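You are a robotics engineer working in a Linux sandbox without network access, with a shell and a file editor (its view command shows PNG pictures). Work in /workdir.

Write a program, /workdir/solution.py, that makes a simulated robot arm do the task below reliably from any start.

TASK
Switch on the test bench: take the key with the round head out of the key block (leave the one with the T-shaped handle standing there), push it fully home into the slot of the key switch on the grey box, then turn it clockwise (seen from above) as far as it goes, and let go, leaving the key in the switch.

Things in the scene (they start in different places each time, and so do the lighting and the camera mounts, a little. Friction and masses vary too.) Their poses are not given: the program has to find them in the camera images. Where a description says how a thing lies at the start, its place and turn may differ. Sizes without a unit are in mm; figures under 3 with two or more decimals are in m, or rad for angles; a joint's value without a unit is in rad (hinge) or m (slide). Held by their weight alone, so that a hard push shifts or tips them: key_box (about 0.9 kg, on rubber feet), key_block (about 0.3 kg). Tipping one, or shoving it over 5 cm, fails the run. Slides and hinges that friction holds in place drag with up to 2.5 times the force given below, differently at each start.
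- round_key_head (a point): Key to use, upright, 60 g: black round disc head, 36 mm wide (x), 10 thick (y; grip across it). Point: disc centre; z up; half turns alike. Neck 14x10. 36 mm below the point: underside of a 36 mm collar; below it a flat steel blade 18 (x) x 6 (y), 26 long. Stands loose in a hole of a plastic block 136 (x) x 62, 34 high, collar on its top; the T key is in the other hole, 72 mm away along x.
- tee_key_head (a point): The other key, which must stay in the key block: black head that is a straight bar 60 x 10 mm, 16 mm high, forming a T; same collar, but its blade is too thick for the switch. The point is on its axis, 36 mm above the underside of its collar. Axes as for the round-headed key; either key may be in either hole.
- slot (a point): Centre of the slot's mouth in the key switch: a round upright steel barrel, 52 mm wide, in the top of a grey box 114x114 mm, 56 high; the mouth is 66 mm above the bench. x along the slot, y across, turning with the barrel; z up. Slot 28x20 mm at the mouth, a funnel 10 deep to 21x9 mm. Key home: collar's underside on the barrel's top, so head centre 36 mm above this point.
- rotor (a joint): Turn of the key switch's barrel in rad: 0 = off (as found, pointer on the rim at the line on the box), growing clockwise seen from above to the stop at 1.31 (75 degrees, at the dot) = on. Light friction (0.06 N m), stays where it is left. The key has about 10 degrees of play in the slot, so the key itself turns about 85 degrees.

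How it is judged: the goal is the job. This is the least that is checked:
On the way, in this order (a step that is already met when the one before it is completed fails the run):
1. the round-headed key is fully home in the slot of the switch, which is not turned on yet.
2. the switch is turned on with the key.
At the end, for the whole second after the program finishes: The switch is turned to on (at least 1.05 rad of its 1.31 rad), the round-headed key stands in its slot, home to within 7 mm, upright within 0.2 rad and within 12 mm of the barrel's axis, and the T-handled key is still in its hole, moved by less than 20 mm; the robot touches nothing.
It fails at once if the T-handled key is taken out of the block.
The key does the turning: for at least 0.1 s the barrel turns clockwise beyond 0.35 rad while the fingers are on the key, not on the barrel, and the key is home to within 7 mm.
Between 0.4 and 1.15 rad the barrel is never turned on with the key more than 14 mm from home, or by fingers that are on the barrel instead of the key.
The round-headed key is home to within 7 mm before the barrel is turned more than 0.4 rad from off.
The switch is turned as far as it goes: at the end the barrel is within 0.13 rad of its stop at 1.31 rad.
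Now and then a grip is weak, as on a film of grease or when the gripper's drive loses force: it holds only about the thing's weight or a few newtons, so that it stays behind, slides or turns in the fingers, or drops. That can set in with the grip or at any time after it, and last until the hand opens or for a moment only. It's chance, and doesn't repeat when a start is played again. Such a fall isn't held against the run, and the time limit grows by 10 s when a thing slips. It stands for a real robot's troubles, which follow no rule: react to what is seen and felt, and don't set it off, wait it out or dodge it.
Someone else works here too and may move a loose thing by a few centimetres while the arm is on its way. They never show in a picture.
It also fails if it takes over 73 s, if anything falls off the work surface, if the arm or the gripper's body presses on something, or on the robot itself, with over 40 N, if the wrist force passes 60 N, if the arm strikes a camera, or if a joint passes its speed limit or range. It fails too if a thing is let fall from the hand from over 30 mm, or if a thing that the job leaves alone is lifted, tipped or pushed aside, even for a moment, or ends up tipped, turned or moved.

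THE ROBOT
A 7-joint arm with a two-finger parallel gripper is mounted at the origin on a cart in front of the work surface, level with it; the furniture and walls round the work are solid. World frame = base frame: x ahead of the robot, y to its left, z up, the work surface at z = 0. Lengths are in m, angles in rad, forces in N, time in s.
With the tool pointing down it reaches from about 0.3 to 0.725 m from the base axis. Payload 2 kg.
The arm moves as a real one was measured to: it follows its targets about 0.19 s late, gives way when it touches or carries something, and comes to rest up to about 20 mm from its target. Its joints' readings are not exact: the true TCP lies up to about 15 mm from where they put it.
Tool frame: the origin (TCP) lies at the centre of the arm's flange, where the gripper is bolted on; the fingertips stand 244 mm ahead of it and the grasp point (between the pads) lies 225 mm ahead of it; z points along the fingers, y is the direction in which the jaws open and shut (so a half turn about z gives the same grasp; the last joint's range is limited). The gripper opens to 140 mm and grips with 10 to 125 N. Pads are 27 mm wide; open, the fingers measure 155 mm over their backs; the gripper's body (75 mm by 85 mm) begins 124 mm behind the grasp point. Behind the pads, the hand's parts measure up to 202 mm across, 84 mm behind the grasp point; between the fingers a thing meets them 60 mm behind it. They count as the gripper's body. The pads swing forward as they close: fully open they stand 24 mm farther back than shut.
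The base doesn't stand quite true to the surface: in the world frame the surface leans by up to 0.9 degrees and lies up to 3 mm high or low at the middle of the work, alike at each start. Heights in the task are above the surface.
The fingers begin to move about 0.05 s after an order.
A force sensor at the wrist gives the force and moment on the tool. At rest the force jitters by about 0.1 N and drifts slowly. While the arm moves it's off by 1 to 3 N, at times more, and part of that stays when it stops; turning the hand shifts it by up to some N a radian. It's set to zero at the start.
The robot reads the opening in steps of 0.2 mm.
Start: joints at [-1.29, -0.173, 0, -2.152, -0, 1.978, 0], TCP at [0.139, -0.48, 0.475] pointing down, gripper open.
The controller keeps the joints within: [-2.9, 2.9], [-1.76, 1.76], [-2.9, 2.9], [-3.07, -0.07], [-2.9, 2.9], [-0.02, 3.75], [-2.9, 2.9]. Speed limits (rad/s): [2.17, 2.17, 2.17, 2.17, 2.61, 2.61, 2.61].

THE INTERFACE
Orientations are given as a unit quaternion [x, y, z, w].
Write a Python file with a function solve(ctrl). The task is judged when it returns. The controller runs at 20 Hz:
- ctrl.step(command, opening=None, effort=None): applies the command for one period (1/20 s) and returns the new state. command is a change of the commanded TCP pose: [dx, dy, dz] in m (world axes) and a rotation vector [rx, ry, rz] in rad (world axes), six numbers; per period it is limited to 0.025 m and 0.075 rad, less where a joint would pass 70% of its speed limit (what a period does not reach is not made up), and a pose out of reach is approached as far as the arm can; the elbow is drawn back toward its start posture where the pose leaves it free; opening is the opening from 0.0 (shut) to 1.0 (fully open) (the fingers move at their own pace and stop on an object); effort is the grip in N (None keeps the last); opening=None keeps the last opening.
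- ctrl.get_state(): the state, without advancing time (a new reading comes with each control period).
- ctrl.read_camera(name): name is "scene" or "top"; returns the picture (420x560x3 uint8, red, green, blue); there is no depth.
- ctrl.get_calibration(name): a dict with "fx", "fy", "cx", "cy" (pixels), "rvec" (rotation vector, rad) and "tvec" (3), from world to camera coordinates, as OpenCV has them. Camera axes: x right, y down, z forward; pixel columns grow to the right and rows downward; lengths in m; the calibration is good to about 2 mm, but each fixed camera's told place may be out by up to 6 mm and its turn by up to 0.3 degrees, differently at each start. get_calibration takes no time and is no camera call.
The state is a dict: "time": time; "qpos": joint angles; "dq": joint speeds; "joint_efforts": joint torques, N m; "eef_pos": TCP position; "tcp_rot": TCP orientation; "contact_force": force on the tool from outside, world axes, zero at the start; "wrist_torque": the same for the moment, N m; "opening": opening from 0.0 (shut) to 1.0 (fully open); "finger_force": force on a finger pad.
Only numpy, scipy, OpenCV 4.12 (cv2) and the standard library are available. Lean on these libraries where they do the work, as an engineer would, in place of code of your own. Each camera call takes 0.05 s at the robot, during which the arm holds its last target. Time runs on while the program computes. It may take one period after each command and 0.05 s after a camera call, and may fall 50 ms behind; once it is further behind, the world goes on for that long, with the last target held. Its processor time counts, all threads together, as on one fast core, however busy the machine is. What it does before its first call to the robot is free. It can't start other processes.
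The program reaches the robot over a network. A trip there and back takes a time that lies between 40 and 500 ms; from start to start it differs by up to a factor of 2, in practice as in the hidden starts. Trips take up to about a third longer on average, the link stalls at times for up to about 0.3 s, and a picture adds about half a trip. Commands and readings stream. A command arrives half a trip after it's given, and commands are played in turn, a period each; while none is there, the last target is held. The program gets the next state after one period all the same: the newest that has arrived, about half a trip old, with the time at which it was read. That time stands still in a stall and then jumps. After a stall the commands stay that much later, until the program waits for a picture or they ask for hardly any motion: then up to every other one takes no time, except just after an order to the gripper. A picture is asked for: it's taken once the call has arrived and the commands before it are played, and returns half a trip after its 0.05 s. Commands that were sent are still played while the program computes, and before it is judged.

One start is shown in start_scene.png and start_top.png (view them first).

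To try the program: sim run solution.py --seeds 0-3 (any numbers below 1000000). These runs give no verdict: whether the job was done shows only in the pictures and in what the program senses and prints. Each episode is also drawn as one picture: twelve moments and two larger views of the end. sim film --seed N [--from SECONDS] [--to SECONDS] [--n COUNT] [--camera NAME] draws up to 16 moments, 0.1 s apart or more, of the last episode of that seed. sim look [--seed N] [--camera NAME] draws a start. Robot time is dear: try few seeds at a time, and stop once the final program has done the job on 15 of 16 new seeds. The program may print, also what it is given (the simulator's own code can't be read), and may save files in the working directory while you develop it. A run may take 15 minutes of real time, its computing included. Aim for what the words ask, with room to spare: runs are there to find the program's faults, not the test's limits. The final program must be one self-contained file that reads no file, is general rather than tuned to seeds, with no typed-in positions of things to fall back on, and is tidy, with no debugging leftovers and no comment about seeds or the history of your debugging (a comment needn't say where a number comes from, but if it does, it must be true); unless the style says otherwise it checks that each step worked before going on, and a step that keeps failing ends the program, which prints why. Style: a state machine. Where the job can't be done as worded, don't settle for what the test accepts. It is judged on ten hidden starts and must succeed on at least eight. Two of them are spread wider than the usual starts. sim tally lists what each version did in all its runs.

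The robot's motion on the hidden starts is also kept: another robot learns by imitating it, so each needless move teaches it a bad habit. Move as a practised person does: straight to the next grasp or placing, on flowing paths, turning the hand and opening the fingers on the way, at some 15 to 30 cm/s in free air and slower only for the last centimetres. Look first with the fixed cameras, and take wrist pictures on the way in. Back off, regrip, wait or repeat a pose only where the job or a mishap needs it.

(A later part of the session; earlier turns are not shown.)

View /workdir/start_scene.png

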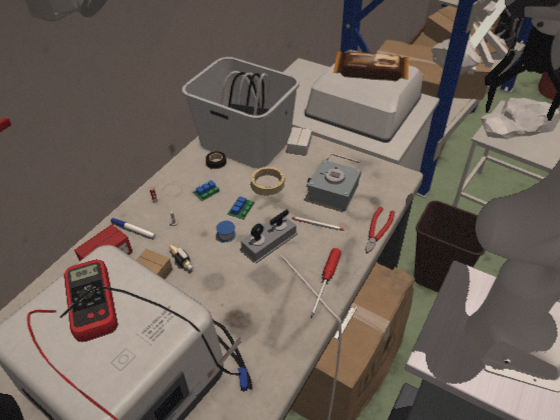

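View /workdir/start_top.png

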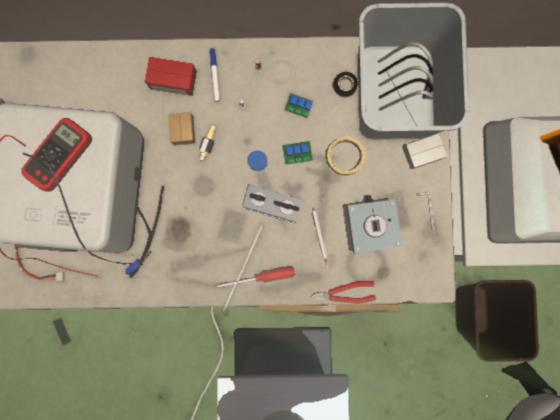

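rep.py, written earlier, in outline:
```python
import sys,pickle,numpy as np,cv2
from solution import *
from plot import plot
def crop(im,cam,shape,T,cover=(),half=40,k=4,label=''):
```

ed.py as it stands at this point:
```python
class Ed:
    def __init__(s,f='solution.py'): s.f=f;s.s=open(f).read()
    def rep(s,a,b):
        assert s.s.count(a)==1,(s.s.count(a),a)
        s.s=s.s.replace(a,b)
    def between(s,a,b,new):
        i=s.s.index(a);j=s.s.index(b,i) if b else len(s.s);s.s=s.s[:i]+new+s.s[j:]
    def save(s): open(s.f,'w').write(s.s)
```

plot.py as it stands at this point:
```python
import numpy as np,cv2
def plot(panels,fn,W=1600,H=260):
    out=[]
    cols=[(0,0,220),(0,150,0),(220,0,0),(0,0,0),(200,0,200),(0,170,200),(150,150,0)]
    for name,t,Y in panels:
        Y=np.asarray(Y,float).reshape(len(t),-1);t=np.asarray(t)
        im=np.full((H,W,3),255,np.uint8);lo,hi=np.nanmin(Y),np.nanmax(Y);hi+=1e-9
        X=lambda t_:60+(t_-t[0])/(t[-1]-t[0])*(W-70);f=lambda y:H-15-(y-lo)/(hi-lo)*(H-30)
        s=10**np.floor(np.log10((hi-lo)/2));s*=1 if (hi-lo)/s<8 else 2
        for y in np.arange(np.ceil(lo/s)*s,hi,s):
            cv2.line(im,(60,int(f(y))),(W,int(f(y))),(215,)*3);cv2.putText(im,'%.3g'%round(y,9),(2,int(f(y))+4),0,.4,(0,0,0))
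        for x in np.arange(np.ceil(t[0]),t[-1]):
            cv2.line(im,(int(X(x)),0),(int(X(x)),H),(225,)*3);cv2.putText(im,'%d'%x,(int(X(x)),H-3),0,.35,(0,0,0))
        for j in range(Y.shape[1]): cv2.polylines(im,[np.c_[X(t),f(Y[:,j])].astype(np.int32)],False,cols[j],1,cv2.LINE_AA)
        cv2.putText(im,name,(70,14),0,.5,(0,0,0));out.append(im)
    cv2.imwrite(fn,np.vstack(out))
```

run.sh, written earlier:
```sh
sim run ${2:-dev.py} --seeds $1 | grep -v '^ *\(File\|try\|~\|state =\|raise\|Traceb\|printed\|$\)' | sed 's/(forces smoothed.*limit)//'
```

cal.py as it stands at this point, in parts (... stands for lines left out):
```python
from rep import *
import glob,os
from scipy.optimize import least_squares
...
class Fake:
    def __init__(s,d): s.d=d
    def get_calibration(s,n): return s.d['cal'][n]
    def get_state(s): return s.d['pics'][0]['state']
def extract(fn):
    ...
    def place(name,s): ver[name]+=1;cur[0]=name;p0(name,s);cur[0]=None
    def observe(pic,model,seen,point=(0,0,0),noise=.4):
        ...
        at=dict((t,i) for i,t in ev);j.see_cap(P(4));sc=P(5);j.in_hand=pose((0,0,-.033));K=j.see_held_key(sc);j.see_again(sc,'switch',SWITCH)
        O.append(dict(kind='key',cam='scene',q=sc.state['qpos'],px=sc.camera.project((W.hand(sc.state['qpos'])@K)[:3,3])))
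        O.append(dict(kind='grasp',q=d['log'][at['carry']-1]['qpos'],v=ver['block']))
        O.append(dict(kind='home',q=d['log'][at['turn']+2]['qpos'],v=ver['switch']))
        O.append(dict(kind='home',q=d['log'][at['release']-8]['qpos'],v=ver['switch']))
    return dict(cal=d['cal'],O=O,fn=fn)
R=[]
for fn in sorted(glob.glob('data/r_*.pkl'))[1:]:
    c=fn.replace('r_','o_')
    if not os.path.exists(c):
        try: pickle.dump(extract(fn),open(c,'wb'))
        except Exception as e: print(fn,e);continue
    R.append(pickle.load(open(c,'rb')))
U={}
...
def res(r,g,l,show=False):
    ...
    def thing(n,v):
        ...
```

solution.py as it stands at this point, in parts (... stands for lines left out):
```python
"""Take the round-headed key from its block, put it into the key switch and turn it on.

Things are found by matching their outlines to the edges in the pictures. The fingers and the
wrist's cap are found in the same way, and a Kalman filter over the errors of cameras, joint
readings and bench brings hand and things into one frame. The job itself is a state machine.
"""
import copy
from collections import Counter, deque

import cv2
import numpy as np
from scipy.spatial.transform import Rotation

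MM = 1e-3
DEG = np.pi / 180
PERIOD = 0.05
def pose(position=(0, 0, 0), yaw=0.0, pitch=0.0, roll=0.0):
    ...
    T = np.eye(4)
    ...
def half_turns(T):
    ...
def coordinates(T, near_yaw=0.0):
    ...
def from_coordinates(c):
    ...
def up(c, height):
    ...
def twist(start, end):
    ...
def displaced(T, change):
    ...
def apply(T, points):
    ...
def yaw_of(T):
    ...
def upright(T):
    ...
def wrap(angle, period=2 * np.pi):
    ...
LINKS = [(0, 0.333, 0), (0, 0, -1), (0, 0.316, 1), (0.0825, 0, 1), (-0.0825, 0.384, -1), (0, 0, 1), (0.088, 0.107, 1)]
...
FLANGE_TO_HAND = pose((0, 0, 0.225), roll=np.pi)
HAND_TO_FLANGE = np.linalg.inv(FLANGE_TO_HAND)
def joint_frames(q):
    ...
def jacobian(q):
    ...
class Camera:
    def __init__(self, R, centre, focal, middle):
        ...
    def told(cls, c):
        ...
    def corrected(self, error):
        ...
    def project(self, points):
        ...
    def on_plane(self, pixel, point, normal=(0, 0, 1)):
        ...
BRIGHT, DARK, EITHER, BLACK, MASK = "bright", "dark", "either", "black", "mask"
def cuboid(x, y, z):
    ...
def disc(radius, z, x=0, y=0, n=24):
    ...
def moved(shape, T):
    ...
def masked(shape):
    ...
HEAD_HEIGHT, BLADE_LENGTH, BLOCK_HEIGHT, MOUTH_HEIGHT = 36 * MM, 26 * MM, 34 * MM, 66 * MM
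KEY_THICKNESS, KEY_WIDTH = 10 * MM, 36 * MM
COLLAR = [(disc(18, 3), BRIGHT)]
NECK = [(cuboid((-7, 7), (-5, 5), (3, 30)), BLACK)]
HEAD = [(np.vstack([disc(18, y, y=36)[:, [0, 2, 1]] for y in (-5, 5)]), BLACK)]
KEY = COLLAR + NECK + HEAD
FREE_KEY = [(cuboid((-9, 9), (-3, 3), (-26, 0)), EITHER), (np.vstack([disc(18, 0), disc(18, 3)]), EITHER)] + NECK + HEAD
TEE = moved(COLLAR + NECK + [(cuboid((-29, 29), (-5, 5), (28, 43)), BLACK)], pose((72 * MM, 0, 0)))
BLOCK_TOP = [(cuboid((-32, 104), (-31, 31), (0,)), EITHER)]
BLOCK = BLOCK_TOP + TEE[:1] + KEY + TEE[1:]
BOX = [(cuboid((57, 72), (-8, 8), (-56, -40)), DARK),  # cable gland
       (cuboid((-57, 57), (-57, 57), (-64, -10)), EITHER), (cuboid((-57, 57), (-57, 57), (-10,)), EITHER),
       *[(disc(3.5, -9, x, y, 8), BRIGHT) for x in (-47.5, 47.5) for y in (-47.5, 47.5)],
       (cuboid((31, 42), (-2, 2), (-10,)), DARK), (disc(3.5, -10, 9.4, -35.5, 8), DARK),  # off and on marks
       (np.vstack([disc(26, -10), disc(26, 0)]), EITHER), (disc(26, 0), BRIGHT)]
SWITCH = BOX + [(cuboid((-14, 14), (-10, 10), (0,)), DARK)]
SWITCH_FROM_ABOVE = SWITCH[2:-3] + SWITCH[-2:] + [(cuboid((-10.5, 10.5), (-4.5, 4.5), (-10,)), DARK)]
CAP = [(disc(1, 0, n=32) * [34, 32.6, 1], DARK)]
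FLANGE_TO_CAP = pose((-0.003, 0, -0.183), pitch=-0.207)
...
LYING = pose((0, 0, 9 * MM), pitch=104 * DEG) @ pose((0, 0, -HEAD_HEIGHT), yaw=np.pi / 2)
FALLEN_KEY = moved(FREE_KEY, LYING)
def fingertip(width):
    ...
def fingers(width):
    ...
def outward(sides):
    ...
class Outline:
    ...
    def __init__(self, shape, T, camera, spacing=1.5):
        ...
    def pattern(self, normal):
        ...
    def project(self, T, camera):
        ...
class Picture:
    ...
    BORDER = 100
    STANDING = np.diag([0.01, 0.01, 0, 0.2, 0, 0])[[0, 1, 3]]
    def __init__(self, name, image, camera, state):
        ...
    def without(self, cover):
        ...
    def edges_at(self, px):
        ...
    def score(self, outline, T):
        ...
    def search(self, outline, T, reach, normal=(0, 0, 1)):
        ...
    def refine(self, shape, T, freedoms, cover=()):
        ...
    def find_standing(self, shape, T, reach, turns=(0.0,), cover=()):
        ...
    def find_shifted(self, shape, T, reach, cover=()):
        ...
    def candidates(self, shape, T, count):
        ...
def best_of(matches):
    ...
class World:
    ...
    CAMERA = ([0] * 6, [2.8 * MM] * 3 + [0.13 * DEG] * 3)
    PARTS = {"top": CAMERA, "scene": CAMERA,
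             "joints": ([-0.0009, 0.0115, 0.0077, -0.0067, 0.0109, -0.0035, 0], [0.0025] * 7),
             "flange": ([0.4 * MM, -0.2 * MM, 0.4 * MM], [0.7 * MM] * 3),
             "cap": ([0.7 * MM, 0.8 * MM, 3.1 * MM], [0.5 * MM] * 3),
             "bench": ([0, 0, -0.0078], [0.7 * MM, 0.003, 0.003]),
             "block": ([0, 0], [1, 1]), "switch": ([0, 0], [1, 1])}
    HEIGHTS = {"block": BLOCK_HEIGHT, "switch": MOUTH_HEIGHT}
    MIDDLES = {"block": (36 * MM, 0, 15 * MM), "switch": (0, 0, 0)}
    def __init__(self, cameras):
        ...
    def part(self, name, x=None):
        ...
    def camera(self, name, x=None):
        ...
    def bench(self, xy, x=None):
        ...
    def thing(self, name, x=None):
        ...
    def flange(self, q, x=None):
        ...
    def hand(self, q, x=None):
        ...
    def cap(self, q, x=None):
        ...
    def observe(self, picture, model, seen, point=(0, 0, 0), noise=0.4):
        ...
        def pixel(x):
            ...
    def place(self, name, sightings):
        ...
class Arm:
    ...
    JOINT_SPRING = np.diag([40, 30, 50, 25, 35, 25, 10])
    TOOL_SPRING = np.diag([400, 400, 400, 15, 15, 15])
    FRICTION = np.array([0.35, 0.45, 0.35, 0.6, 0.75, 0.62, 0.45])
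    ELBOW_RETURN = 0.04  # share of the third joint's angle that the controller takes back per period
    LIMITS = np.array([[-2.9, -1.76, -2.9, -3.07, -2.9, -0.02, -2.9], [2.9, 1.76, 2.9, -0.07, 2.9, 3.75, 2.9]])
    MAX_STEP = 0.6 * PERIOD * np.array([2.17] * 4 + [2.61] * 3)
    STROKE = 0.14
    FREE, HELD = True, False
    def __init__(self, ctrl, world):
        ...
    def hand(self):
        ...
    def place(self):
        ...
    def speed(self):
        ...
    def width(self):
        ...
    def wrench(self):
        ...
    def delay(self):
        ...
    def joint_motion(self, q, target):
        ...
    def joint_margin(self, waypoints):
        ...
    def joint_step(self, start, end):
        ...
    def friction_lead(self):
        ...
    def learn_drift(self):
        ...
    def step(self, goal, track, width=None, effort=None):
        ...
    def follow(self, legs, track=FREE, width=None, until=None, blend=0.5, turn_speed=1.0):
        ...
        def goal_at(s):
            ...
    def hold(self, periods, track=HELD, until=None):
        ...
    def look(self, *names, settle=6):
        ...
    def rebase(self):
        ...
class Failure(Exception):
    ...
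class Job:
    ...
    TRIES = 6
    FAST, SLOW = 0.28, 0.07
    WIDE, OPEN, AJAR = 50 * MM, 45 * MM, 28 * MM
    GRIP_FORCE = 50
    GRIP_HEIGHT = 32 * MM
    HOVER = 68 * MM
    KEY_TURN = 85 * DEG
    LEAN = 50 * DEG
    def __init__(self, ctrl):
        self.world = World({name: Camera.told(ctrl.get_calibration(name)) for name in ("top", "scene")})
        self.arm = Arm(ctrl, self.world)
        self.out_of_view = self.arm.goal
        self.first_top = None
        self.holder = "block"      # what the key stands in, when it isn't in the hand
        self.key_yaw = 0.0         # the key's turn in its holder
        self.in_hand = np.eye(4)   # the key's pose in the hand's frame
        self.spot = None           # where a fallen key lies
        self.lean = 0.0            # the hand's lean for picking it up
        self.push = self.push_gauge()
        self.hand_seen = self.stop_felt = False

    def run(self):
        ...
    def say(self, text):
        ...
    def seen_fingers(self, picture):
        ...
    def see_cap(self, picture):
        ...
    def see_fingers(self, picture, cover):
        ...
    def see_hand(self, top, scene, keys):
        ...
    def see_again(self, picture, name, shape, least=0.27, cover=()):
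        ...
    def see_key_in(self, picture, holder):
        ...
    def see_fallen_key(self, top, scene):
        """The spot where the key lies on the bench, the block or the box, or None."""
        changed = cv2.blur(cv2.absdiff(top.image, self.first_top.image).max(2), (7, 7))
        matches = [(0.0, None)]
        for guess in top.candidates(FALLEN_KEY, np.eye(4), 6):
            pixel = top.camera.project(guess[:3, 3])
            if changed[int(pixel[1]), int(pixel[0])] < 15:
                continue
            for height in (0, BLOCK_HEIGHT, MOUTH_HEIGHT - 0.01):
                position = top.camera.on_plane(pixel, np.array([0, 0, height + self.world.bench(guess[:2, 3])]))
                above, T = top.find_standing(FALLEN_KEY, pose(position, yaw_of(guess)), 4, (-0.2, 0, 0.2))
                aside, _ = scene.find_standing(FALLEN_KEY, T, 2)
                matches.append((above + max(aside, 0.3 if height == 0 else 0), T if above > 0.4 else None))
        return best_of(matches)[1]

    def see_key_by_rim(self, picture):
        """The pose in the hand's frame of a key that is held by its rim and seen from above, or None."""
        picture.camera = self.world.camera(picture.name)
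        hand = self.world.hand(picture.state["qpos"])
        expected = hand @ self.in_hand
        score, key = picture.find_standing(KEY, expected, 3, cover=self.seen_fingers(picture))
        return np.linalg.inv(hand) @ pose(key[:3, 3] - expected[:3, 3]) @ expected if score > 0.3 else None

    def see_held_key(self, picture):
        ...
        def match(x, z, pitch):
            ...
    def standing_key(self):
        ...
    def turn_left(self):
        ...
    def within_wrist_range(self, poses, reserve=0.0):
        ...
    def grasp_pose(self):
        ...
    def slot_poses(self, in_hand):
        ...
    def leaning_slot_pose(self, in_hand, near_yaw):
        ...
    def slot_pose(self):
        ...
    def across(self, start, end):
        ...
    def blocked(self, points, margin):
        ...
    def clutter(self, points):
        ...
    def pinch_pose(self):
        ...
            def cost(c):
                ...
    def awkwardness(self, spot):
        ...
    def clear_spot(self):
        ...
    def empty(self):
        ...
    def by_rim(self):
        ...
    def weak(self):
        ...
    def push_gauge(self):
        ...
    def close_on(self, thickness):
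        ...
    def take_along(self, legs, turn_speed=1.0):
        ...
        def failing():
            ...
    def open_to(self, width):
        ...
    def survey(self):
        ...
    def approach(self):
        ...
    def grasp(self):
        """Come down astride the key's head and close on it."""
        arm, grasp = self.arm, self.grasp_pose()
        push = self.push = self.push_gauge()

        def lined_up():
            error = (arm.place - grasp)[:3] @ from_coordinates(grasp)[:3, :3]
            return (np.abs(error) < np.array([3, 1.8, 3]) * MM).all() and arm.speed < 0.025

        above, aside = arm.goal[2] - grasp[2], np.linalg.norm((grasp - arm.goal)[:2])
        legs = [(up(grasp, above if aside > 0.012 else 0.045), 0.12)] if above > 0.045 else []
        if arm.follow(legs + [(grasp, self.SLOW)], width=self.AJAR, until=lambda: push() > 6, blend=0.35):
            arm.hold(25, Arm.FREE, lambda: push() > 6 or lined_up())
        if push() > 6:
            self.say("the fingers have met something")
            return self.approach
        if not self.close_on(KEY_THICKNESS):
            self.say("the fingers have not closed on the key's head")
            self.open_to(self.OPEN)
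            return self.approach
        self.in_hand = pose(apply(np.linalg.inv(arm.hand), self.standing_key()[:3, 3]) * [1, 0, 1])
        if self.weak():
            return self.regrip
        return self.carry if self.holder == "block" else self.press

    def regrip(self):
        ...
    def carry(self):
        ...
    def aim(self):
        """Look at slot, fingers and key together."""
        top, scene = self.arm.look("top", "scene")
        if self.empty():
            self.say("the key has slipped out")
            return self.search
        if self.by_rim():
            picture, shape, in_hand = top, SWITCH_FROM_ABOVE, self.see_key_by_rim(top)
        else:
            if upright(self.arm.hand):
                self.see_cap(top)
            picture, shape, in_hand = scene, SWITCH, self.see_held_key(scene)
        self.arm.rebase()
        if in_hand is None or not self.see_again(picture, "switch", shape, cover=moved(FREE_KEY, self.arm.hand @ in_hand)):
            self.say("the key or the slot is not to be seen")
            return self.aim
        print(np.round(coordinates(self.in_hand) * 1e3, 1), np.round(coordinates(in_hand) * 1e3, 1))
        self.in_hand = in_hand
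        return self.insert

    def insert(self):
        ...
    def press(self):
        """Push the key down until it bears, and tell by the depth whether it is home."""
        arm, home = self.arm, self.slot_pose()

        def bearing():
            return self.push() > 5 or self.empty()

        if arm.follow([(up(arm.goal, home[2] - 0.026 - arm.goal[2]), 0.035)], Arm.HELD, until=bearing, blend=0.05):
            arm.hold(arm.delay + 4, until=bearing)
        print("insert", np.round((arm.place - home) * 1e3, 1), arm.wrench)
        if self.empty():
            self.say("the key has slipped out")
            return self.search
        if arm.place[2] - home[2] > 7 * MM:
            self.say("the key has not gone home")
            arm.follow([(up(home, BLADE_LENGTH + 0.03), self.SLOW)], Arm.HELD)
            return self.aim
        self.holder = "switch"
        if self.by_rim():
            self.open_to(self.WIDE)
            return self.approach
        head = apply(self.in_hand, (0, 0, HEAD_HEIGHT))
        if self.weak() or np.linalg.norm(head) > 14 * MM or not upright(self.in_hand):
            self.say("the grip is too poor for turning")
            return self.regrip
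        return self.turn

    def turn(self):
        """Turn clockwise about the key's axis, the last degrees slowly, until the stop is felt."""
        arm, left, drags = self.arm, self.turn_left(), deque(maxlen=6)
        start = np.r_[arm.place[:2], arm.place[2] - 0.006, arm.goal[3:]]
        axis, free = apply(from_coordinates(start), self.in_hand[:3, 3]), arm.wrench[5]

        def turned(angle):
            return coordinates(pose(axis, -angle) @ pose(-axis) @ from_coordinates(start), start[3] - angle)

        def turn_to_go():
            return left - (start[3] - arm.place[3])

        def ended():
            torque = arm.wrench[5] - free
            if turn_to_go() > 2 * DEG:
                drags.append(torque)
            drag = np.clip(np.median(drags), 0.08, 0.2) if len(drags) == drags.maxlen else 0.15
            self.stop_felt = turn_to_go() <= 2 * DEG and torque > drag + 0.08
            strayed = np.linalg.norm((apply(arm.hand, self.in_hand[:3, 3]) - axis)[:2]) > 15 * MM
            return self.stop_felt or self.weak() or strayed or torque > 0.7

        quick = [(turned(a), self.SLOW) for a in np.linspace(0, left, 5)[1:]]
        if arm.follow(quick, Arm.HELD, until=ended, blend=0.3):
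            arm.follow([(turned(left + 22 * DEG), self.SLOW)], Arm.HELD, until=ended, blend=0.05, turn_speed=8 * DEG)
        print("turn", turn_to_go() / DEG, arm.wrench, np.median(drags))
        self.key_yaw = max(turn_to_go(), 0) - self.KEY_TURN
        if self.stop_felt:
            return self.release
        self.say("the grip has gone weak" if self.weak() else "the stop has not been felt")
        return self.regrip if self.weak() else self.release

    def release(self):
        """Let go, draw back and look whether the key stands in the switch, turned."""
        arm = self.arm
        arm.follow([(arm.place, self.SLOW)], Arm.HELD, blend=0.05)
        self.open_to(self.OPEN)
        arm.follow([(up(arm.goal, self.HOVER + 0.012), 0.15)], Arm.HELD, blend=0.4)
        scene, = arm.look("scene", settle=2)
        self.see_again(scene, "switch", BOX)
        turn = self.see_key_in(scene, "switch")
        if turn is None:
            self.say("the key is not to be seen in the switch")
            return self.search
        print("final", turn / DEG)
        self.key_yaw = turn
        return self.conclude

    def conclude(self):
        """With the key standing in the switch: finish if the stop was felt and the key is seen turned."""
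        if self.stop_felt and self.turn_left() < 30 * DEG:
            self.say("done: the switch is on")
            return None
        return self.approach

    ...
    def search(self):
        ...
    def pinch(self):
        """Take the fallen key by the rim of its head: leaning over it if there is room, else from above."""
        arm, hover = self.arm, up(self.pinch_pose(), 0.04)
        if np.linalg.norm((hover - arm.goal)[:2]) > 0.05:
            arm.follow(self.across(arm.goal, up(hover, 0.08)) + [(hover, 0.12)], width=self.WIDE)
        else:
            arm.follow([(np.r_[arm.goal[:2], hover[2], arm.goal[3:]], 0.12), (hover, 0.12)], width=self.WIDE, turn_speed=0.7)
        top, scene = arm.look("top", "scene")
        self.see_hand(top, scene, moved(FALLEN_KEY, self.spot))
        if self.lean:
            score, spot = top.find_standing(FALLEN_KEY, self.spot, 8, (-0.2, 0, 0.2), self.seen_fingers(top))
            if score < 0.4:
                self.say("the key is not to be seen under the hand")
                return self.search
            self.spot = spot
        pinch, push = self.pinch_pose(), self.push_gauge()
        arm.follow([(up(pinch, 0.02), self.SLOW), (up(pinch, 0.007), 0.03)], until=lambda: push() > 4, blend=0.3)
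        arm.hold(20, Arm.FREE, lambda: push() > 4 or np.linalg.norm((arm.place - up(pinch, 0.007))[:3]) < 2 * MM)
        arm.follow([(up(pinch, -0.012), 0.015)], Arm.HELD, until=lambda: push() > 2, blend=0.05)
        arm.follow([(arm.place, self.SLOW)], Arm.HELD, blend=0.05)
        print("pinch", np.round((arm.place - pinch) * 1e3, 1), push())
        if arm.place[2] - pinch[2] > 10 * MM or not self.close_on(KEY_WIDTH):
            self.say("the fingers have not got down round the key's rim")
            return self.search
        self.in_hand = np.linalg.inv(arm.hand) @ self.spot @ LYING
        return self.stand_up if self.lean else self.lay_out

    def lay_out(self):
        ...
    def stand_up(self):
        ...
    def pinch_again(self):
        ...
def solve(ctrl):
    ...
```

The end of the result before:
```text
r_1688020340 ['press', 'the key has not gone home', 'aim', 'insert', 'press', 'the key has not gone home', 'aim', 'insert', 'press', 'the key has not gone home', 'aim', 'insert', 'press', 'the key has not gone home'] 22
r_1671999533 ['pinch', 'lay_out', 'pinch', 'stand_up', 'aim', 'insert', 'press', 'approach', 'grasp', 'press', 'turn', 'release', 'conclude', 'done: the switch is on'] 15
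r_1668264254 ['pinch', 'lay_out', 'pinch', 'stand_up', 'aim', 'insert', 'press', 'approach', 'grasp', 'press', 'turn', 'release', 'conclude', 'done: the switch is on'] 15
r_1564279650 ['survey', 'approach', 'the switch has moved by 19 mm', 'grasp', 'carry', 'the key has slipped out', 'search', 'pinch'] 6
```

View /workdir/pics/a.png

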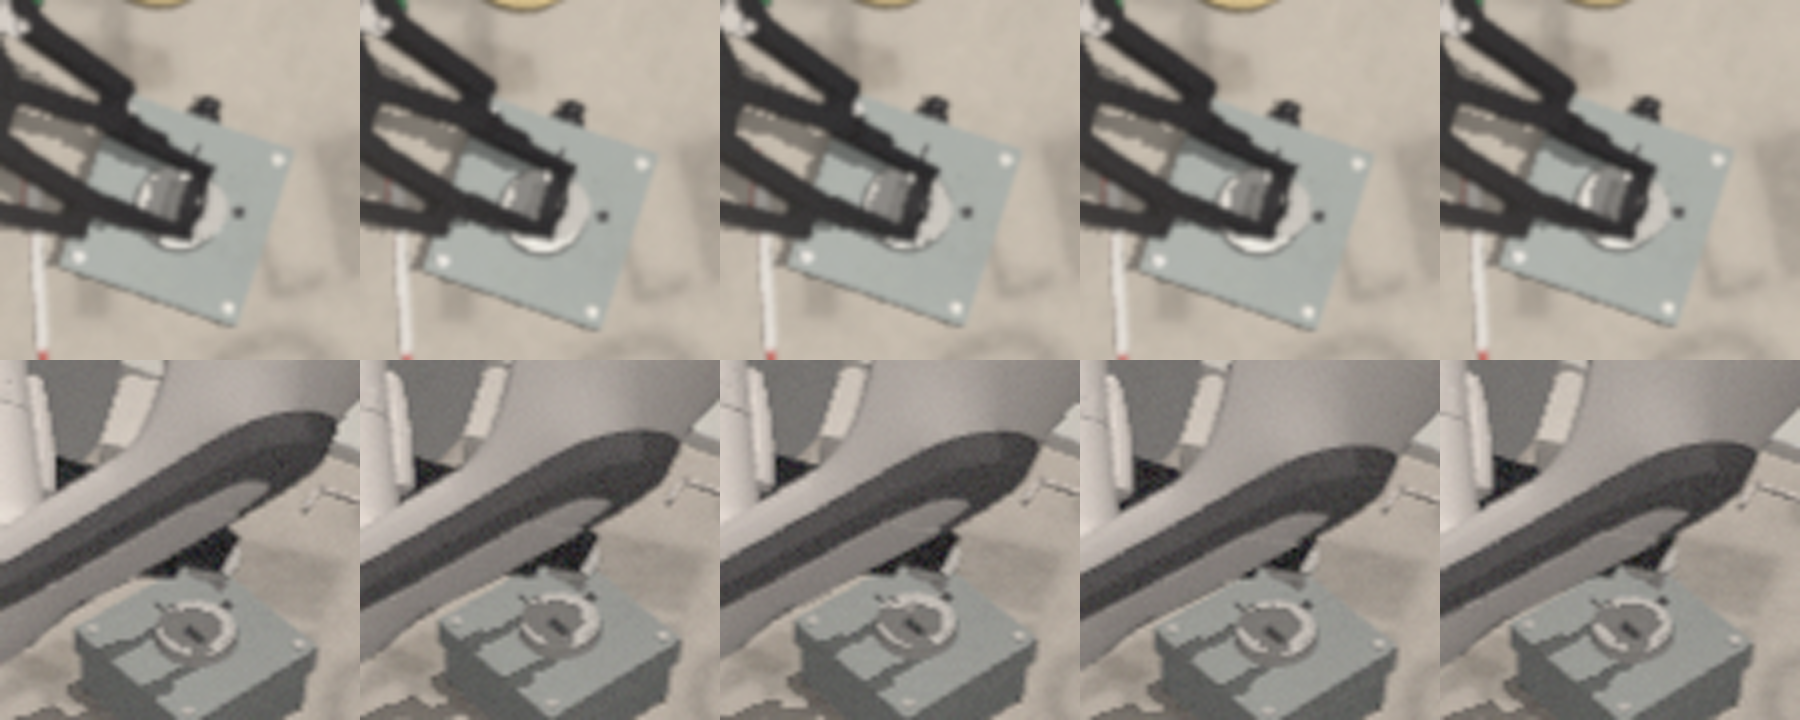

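```bash
cd /workdir && cat > t20.py <<'EOF'
import pickle,numpy as np,cv2,glob
from solution import *
from rep import crop,sheet
ims=[]
for f in sorted(glob.glob('data/r_1[4-6]????????.pkl')):
    d=pickle.load(open(f,'rb'))
    for ft in d['fits']:
        p=d['pics'][ft['pic']]
        if p['name']=='top' and len(ft['shape'])==3 and p['state']['opening']*140<40 and p['state']['opening']*140>30:
            P=Picture('top',p['image'],Camera(**ft['cam']),p['state'])
            r=[]
            for roll in range(-24,25,6):
                T=ft['T0']@pose((0,0,.036),roll=roll*DEG)@pose((0,0,-.036))
                r.append(P.find_standing(KEY,T,3,cover=ft['cover']))
            print(f,ft['pic'],np.round([x[0] for x in r],2), np.round(ft['T0'][:3,1],2))
            b=best_of(r);ims+=[crop(p['image'],P.camera,KEY,ft['T'],ft['cover'],half=25,k=6),crop(p['image'],P.camera,KEY,b[1],ft['cover'],half=25,k=6)]
sheet(ims,6)
EOF
python t20.py
```

View /workdir/pics/a.png

```text
data/r_1668264254.pkl 10 [0.05 0.15 0.31 0.31 0.52 0.39 0.3  0.25 0.24] [0.11 0.99 0.  ]
data/r_1671999533.pkl 10 [0.37 0.42 0.59 0.58 0.5  0.26 0.24 0.53 0.6 ] [0.33 0.94 0.  ]
data/r_1688020340.pkl 10 [0.57 0.5  0.44 0.51 0.43 0.31 0.61 0.57 0.36] [ 0.34  0.94 -0.01]
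data/r_1688020340.pkl 12 [0.37 0.3  0.43 0.6  0.51 0.34 0.42 0.35 0.29] [ 0.34  0.94 -0.  ]
data/r_1688020340.pkl 14 [0.55 0.54 0.5  0.61 0.48 0.29 0.61 0.28 0.31] [0.35 0.94 0.  ]
data/r_1688020340.pkl 16 [0.52 0.51 0.46 0.61 0.44 0.22 0.6  0.49 0.49] [ 0.34  0.94 -0.01]
data/r_1688020340.pkl 18 [0.6  0.57 0.53 0.57 0.46 0.27 0.66 0.59 0.24] [ 0.34  0.94 -0.01]
data/r_1688020340.pkl 20 [0.53 0.43 0.49 0.63 0.47 0.26 0.63 0.44 0.52] [ 0.34  0.94 -0.  ]
```

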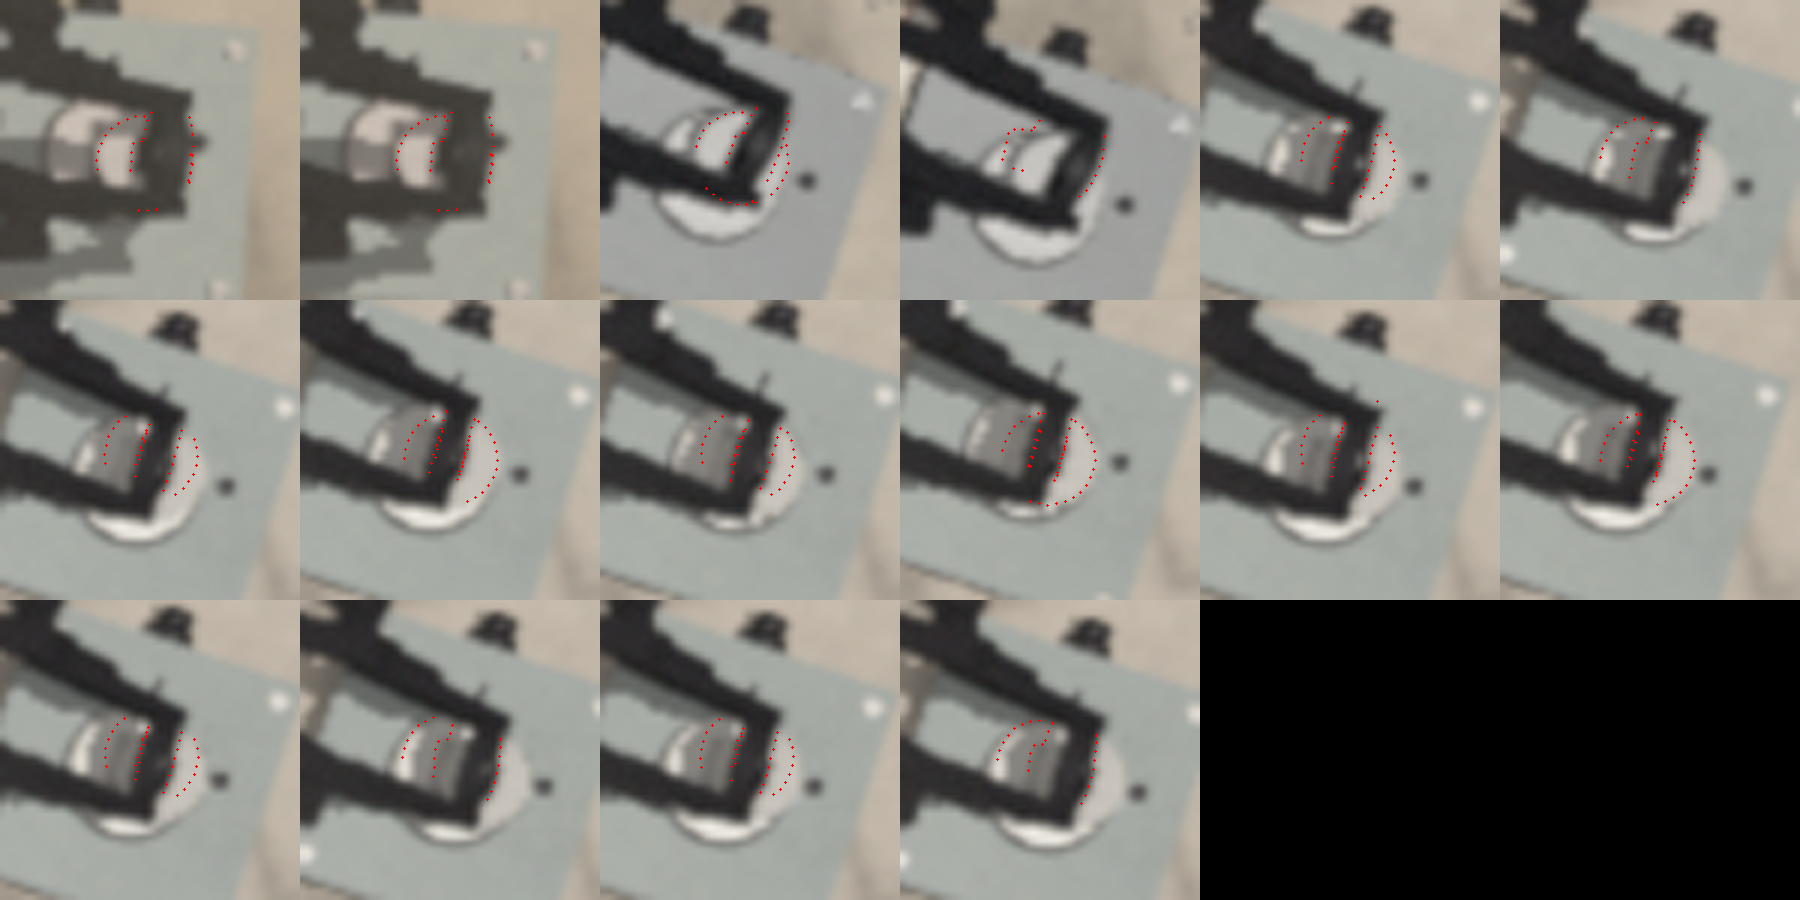

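```bash
cd /workdir && cat > e100.py <<'EOF'
from ed import Ed
e=Ed()
e.rep("from collections import Counter, deque\n","from collections import Counter, deque\nfrom itertools import cycle\n")
e.rep('''        self.push = self.push_gauge()
        self.hand_seen''','''        self.tilt_steps = cycle(np.array([-11, 22, -11]) * DEG)  # to one side, to the other, and back
        self.push = self.push_gauge()
        self.hand_seen''')
e.rep('''            arm.follow([(up(home, BLADE_LENGTH + 0.03), self.SLOW)], Arm.HELD)
''','''            arm.follow([(up(home, BLADE_LENGTH + 0.03), self.SLOW)], Arm.HELD)
            if self.by_rim():  # it may have tilted between the pads, which the pictures don't show
                head = pose((0, 0, HEAD_HEIGHT))
                self.in_hand = self.in_hand @ head @ pose(roll=next(self.tilt_steps)) @ np.linalg.inv(head)
''')
e.save()
EOF
python e100.py
python - <<'EOF'
import pickle,numpy as np,cv2
from solution import *
from rep import crop,sheet
d=pickle.load(open('data/r_1564279650.pkl','rb'))
ims=[]
for ft in d['fits']:
    if ft['pic']>=4 and len(ft['shape'])==4 and ft['score']>.3:
        p=d['pics'][ft['pic']];print(p['name'],round(ft['score'],2),np.round(coordinates(ft['T']),3))
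        ims.append(crop(p['image'],Camera(**ft['cam']),ft['shape'],ft['T'],half=37,k=4,label='%.2f z%.0f'%(ft['score'],ft['T'][2,3]*1e3)))
print(d['x'][-4:])
sheet(ims,6)
EOF
```

View /workdir/pics/a.png

```text
top 0.72 [0.558 0.076 0.033 1.802 0.    0.   ]
top 0.72 [0.558 0.076 0.033 1.802 0.    0.   ]
top 0.65 [ 4.810e-01 -1.130e-01  1.000e-03 -2.156e+00  0.000e+00  0.000e+00]
top 0.65 [ 0.48  -0.111  0.035 -2.133  0.     0.   ]
top 0.62 [ 0.479 -0.11   0.057 -2.09   0.     0.   ]
top 0.46 [ 4.810e-01 -1.150e-01  1.000e-03 -1.774e+00  0.000e+00  0.000e+00]
scene 0.35 [ 4.800e-01 -1.120e-01  1.000e-03 -1.677e+00  0.000e+00  0.000e+00]
top 0.62 [ 0.48  -0.112  0.035 -2.041  0.     0.   ]
top 0.6 [ 0.479 -0.11   0.057 -2.031  0.     0.   ]
top 0.55 [ 0.481 -0.114  0.001  0.637  0.     0.   ]
scene 0.43 [ 0.479 -0.111  0.001  0.498  0.     0.   ]
top 0.54 [ 0.479 -0.112  0.035  0.619  0.     0.   ]
top 0.52 [ 0.478 -0.11   0.057  0.622  0.     0.   ]
[ 0.55974852  0.07599902  0.51283232 -0.19090537]
```

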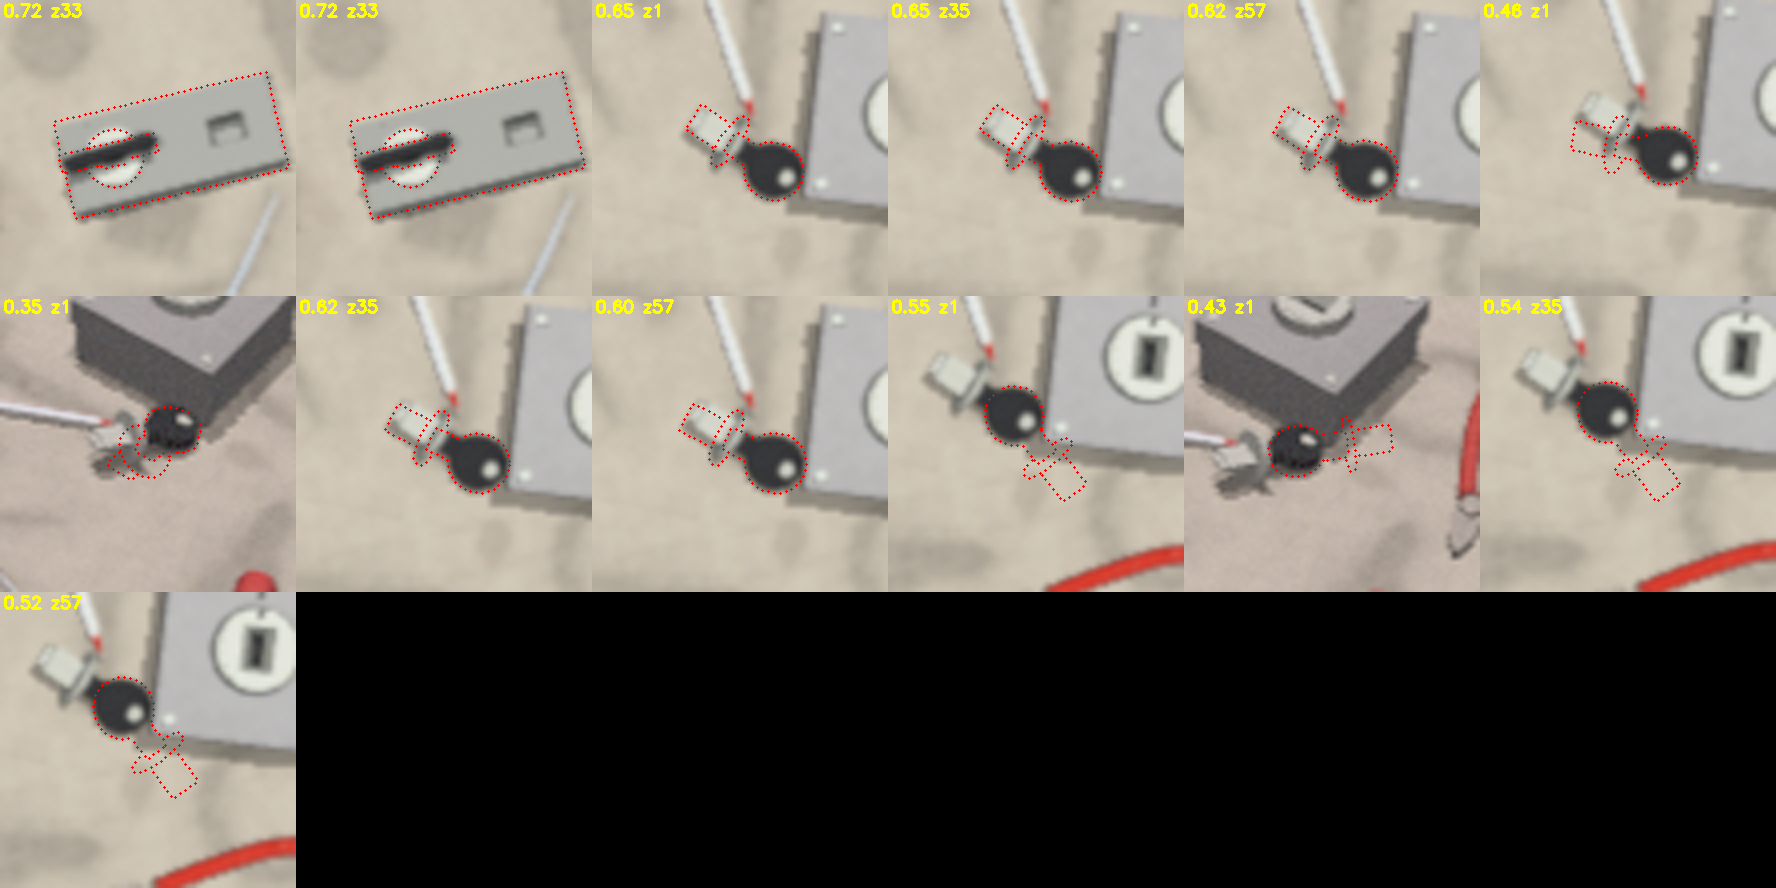

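```bash
cd /workdir && cat > e101.py <<'EOF'
from ed import Ed
e=Ed()
e.between('''        matches = [(0.0, None)]
        for guess in top.candidates(FALLEN_KEY''','''    def see_key_by_rim''','''
        def resting(T, height):
            ground = np.array([0, 0, height + self.world.bench(T[:2, 3])])
            position = top.camera.on_plane(top.camera.project(T[:3, 3]), ground)
            return top.find_standing(FALLEN_KEY, pose(position, yaw_of(T)), 4, (-0.2, 0, 0.2))

        def is_new(T):
            column, row = top.camera.project(T[:3, 3]).astype(int)
            return changed[row, column] > 15

        guesses = filter(is_new, top.candidates(FALLEN_KEY, np.eye(4), 6))
        score, spot = best_of([(0.0, None)] + [resting(guess, 0) for guess in guesses])
        if score < 0.4:
            return None
        raised = [resting(spot, height)[1] for height in (BLOCK_HEIGHT, MOUTH_HEIGHT - 0.01)]
        raised = [T for T in raised if self.blocked(T[None, :3, 3], 10 * MM)]
        return max([spot] + raised, key=lambda T: scene.find_standing(FALLEN_KEY, T, 2)[0])

''')
e.save()
EOF
python e101.py
cat > t21.py <<'EOF'
import pickle,numpy as np,cv2,glob
from solution import *
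from rep import crop,sheet
ims=[]
for f in sorted(glob.glob('data/r_*.pkl')):
    d=pickle.load(open(f,'rb'))
    if not any(e=='search' for i,e in d['ev']): continue
    ids=sorted({ft['pic'] for ft in d['fits'] if len(ft['shape'])==4 and ft['T'][2,3]<.01 and d['pics'][ft['pic']]['name']=='top'})
    if not ids: continue
    mk=lambda i:Picture(d['pics'][i]['name'],d['pics'][i]['image'],Camera(**d['pics'][i]['cam']),d['pics'][i]['state'])
    j=Job.__new__(Job);j.world=w=World({n:Camera.told(d['cal'][n]) for n in d['cal']})
    if len(d['x'])!=len(w.x): continue
    w.x=d['x']
    for n,L in (('switch',(12,)),('block',(8,4))):
        c=[ft for ft in d['fits'] if ft['pic']==0 and abs(ft['T'][2,3]-World.HEIGHTS[n])<.008];w.yaw[n]=yaw_of(max(c,key=lambda a:a['score'])['T'])
    j.first_top=mk(0);top=mk(ids[0])
    s=j.see_fallen_key(top,mk(ids[0]+1))
    if s is None: print(f,None);continue
    j.spot=s;j.lean=0;j.arm=type('A',(),dict(goal=np.zeros(6)))
    try: r=np.round(j.pinch_pose(),3)
    except Failure as x: r=x
    print(f,np.round(coordinates(s),3),r)
    ims.append(crop(top.image,top.camera,FALLEN_KEY,s,half=37,k=4))
sheet(ims,6)
EOF
python t21.py
```

View /workdir/pics/a.png

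```text
data/r_1564279650.pkl [ 4.810e-01 -1.130e-01  1.000e-03 -2.156e+00  0.000e+00  0.000e+00] [ 0.481 -0.113  0.019  1.51   0.     0.   ]
data/r_1668264254.pkl [ 0.52  -0.228  0.002 -2.     0.     0.   ] [ 0.52  -0.228  0.02   1.404  0.     0.   ]
data/r_1671999533.pkl [ 4.740e-01 -1.250e-01  1.000e-03 -2.951e+00  0.000e+00  0.000e+00] [ 0.474 -0.125  0.019  0.191  0.     0.   ]
data/r_1688020340.pkl [ 0.498 -0.034  0.    -1.55   0.     0.   ] [ 4.98e-01 -1.00e-03  1.90e-02 -1.55e+00  0.00e+00  0.00e+00]
data/r_471830236.pkl [ 0.458 -0.043  0.    -2.909  0.     0.   ] [ 0.458 -0.043  0.019  0.232  0.     0.   ]
data/r_483042150.pkl [ 4.260e-01 -7.700e-02  1.000e-03 -2.297e+00  0.000e+00  0.000e+00] [ 0.426 -0.077  0.019  0.844  0.     0.   ]
```

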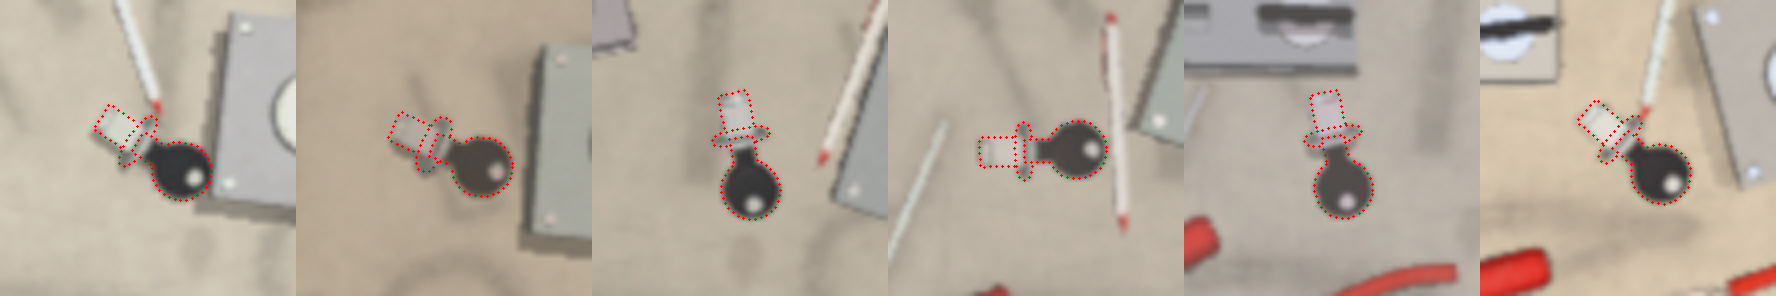

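```bash
cd /workdir && cat > e102.py <<'EOF'
from ed import Ed
e=Ed()
e.rep('''        print(np.round(coordinates(self.in_hand) * 1e3, 1), np.round(coordinates(in_hand) * 1e3, 1))\n''','')
e.rep('''        print("insert", np.round((arm.place - home) * 1e3, 1), arm.wrench)\n''','')
e.rep('''        print("turn", turn_to_go() / DEG, arm.wrench, np.median(drags))\n''','')
e.rep('''        print("final", turn / DEG)\n''','')
e.rep('''        print("pinch", np.round((arm.place - pinch) * 1e3, 1), push())\n''','')
e.rep('''        if arm.place[2] - home[2] > 7 * MM:
''','''        gap = arm.place[2] - home[2]
        if gap > 7 * MM:
''')
e.rep('''        self.holder = "switch"
        if self.by_rim''','''        self.say(f"the key is home ({gap / MM:+.1f} mm)")
        self.holder = "switch"
        if self.by_rim''')
e.rep('''        if self.stop_felt:
            return self.release
''','''        if self.stop_felt:
            self.say(f"the stop is felt with the key turned by {(self.KEY_TURN - turn_to_go()) / DEG:.0f} degrees")
            return self.release
''')
e.rep('''self.say("done: the switch is on")''','''self.say(f"done: the switch is on, and the key is seen turned by {-self.key_yaw / DEG:.0f} degrees")''')
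e.save()
EOF
python e102.py; grep -n "print(" solution.py; awk 'length>125{print FILENAME":"FNR": "length}' solution.py; python -m pyflakes solution.py 2>&1 | head; bash run.sh 16,19 2>&1 | tail -90
```

```text
641:        print(f"{self.arm.state['time']:5.1f} s  {text}")
1166:        print(f"Giving up: {reason}.")
solution.py:226: 129
seed 16: ran (55.2 s, 1.18 s of it while the program computed)
  peaks : {'wrist_N': 26.41, 'joint_speed': 0.59}; upsets: ['key_box was moved 20 mm at 2.6 s']
      0.0 s  survey
      0.6 s  approach
      5.3 s  the switch has moved by 19 mm
      5.3 s  grasp
      7.8 s  carry
    drop at 0.4485219961057404
     10.1 s  the key has slipped out
     10.1 s  search
     13.8 s  pinch
     22.3 s  lay_out
     27.1 s  pinch
     33.6 s  stand_up
     37.7 s  aim
     38.8 s  insert
     40.2 s  press
     41.0 s  the key is home (+2.4 mm)
     41.3 s  approach
     46.1 s  grasp
     48.2 s  press
     48.8 s  the key is home (-0.5 mm)
     48.8 s  turn
     51.8 s  the stop is felt with the key turned by 90 degrees
     51.8 s  release
     53.7 s  conclude
     53.7 s  done: the switch is on, and the key is seen turned by 79 degrees
    /workdir/data/r_2077845837.pkl trip 0.22 bench [ 0.   0.2 -7.2] cap [0.6 0.5 3.2] j [-1.5 10.8  6.5 -6.8 11.1 -2.4  0. ]
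seed 19: stopped at 83.00 s: out of time (83.0 s, 1.59 s of it while the program computed)
  peaks : {'wrist_N': 10.14, 'joint_speed': 0.59}
      0.0 s  survey
      0.5 s  approach
      5.3 s  grasp
      7.4 s  carry
    drop at 0.578437924346922
      9.7 s  the key has slipped out
      9.7 s  search
     13.4 s  pinch
     20.9 s  the fingers have not got down round the key's rim
     20.9 s  search
     25.3 s  pinch
     32.6 s  the fingers have not got down round the key's rim
     32.6 s  search
     37.0 s  pinch
     44.4 s  the fingers have not got down round the key's rim
     44.4 s  search
     48.7 s  pinch
     55.8 s  lay_out
     60.1 s  pinch
     67.3 s  stand_up
     67.5 s  the grip has gone weak
     67.9 s  pinch_again
     68.2 s  pinch
     74.0 s  stand_up
     78.0 s  aim
     79.0 s  insert
     80.2 s  press
     81.2 s  the key is home (+2.6 mm)
     81.5 s  approach
    ^^^^^^^^^^^^^^^^^^^^^^^^^^^^^^^^^^^^^^^^^^^^^^^^^^^^^^^^
        s0(self,*a,**k);log.append(dict(self.state,goal=self.goal.copy(),place=self.place,drift=self.drift.copy()))
        self.state = self.ctrl.step(command, opening, effort)
    Over: ended
    /workdir/data/r_2157386966.pkl trip 0.12 bench [-0.   0.  -8.1] cap [0.9 0.4 3.2] j [ 0.1 11.4  8.5 -7.4 10.6 -3.2  0. ]
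seed 16 drawn, picture: /workdir/pics/film_42_16.png
seed 19 drawn, picture: /workdir/pics/film_42_19.png
2 run
```

View /workdir/pics/film_42_19.png

```bash
cd /workdir && python - <<'EOF'
import pickle,numpy as np,cv2
from solution import *
from rep import crop,sheet
from plot import plot
d=pickle.load(open('data/r_2157386966.pkl','rb'));L=d['log'];g=lambda k:np.array([l[k] for l in L])
ims=[]
for ft in d['fits']:
    p=d['pics'][ft['pic']]
    if ft['pic']>=4 and len(ft['shape'])==4 and ft['score']>.55 and ft['T'][2,3]<.01 and p['name']=='top':
        ims.append(crop(p['image'],Camera(**ft['cam']),ft['shape'],ft['T'],half=37,k=4,label='%d %.2f'%(ft['pic'],ft['score'])))
sheet(ims[:12],6)
for i,e in d['ev']:
    if 'not got' in e or e=='lay_out':
        for k in range(i-60,i,4): print(k,np.round(L[k]['place'][:3]*1e3,1),np.round(L[k]['contact_force'],1),round(L[k]['opening']*140,1),round(L[k]['finger_force']))
        print(e)
EOF
```

View /workdir/pics/a.png

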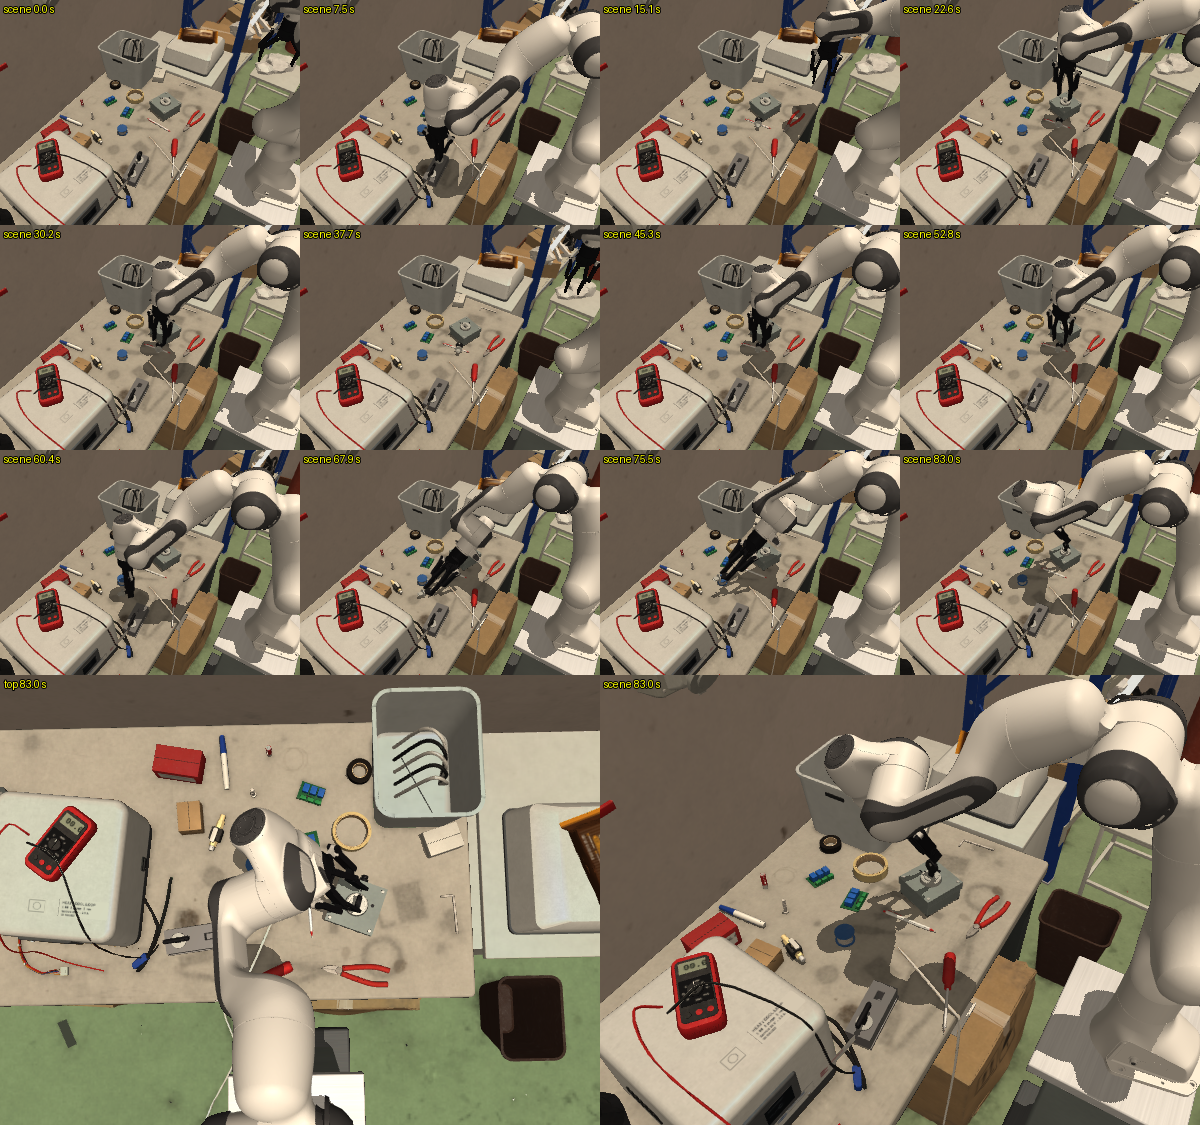

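```text
Traceback (most recent call last):
  File "<stdin>", line 5, in <module>
FileNotFoundError: [Errno 2] No such file or directory: 'data/r_2157386966.pkl'
```

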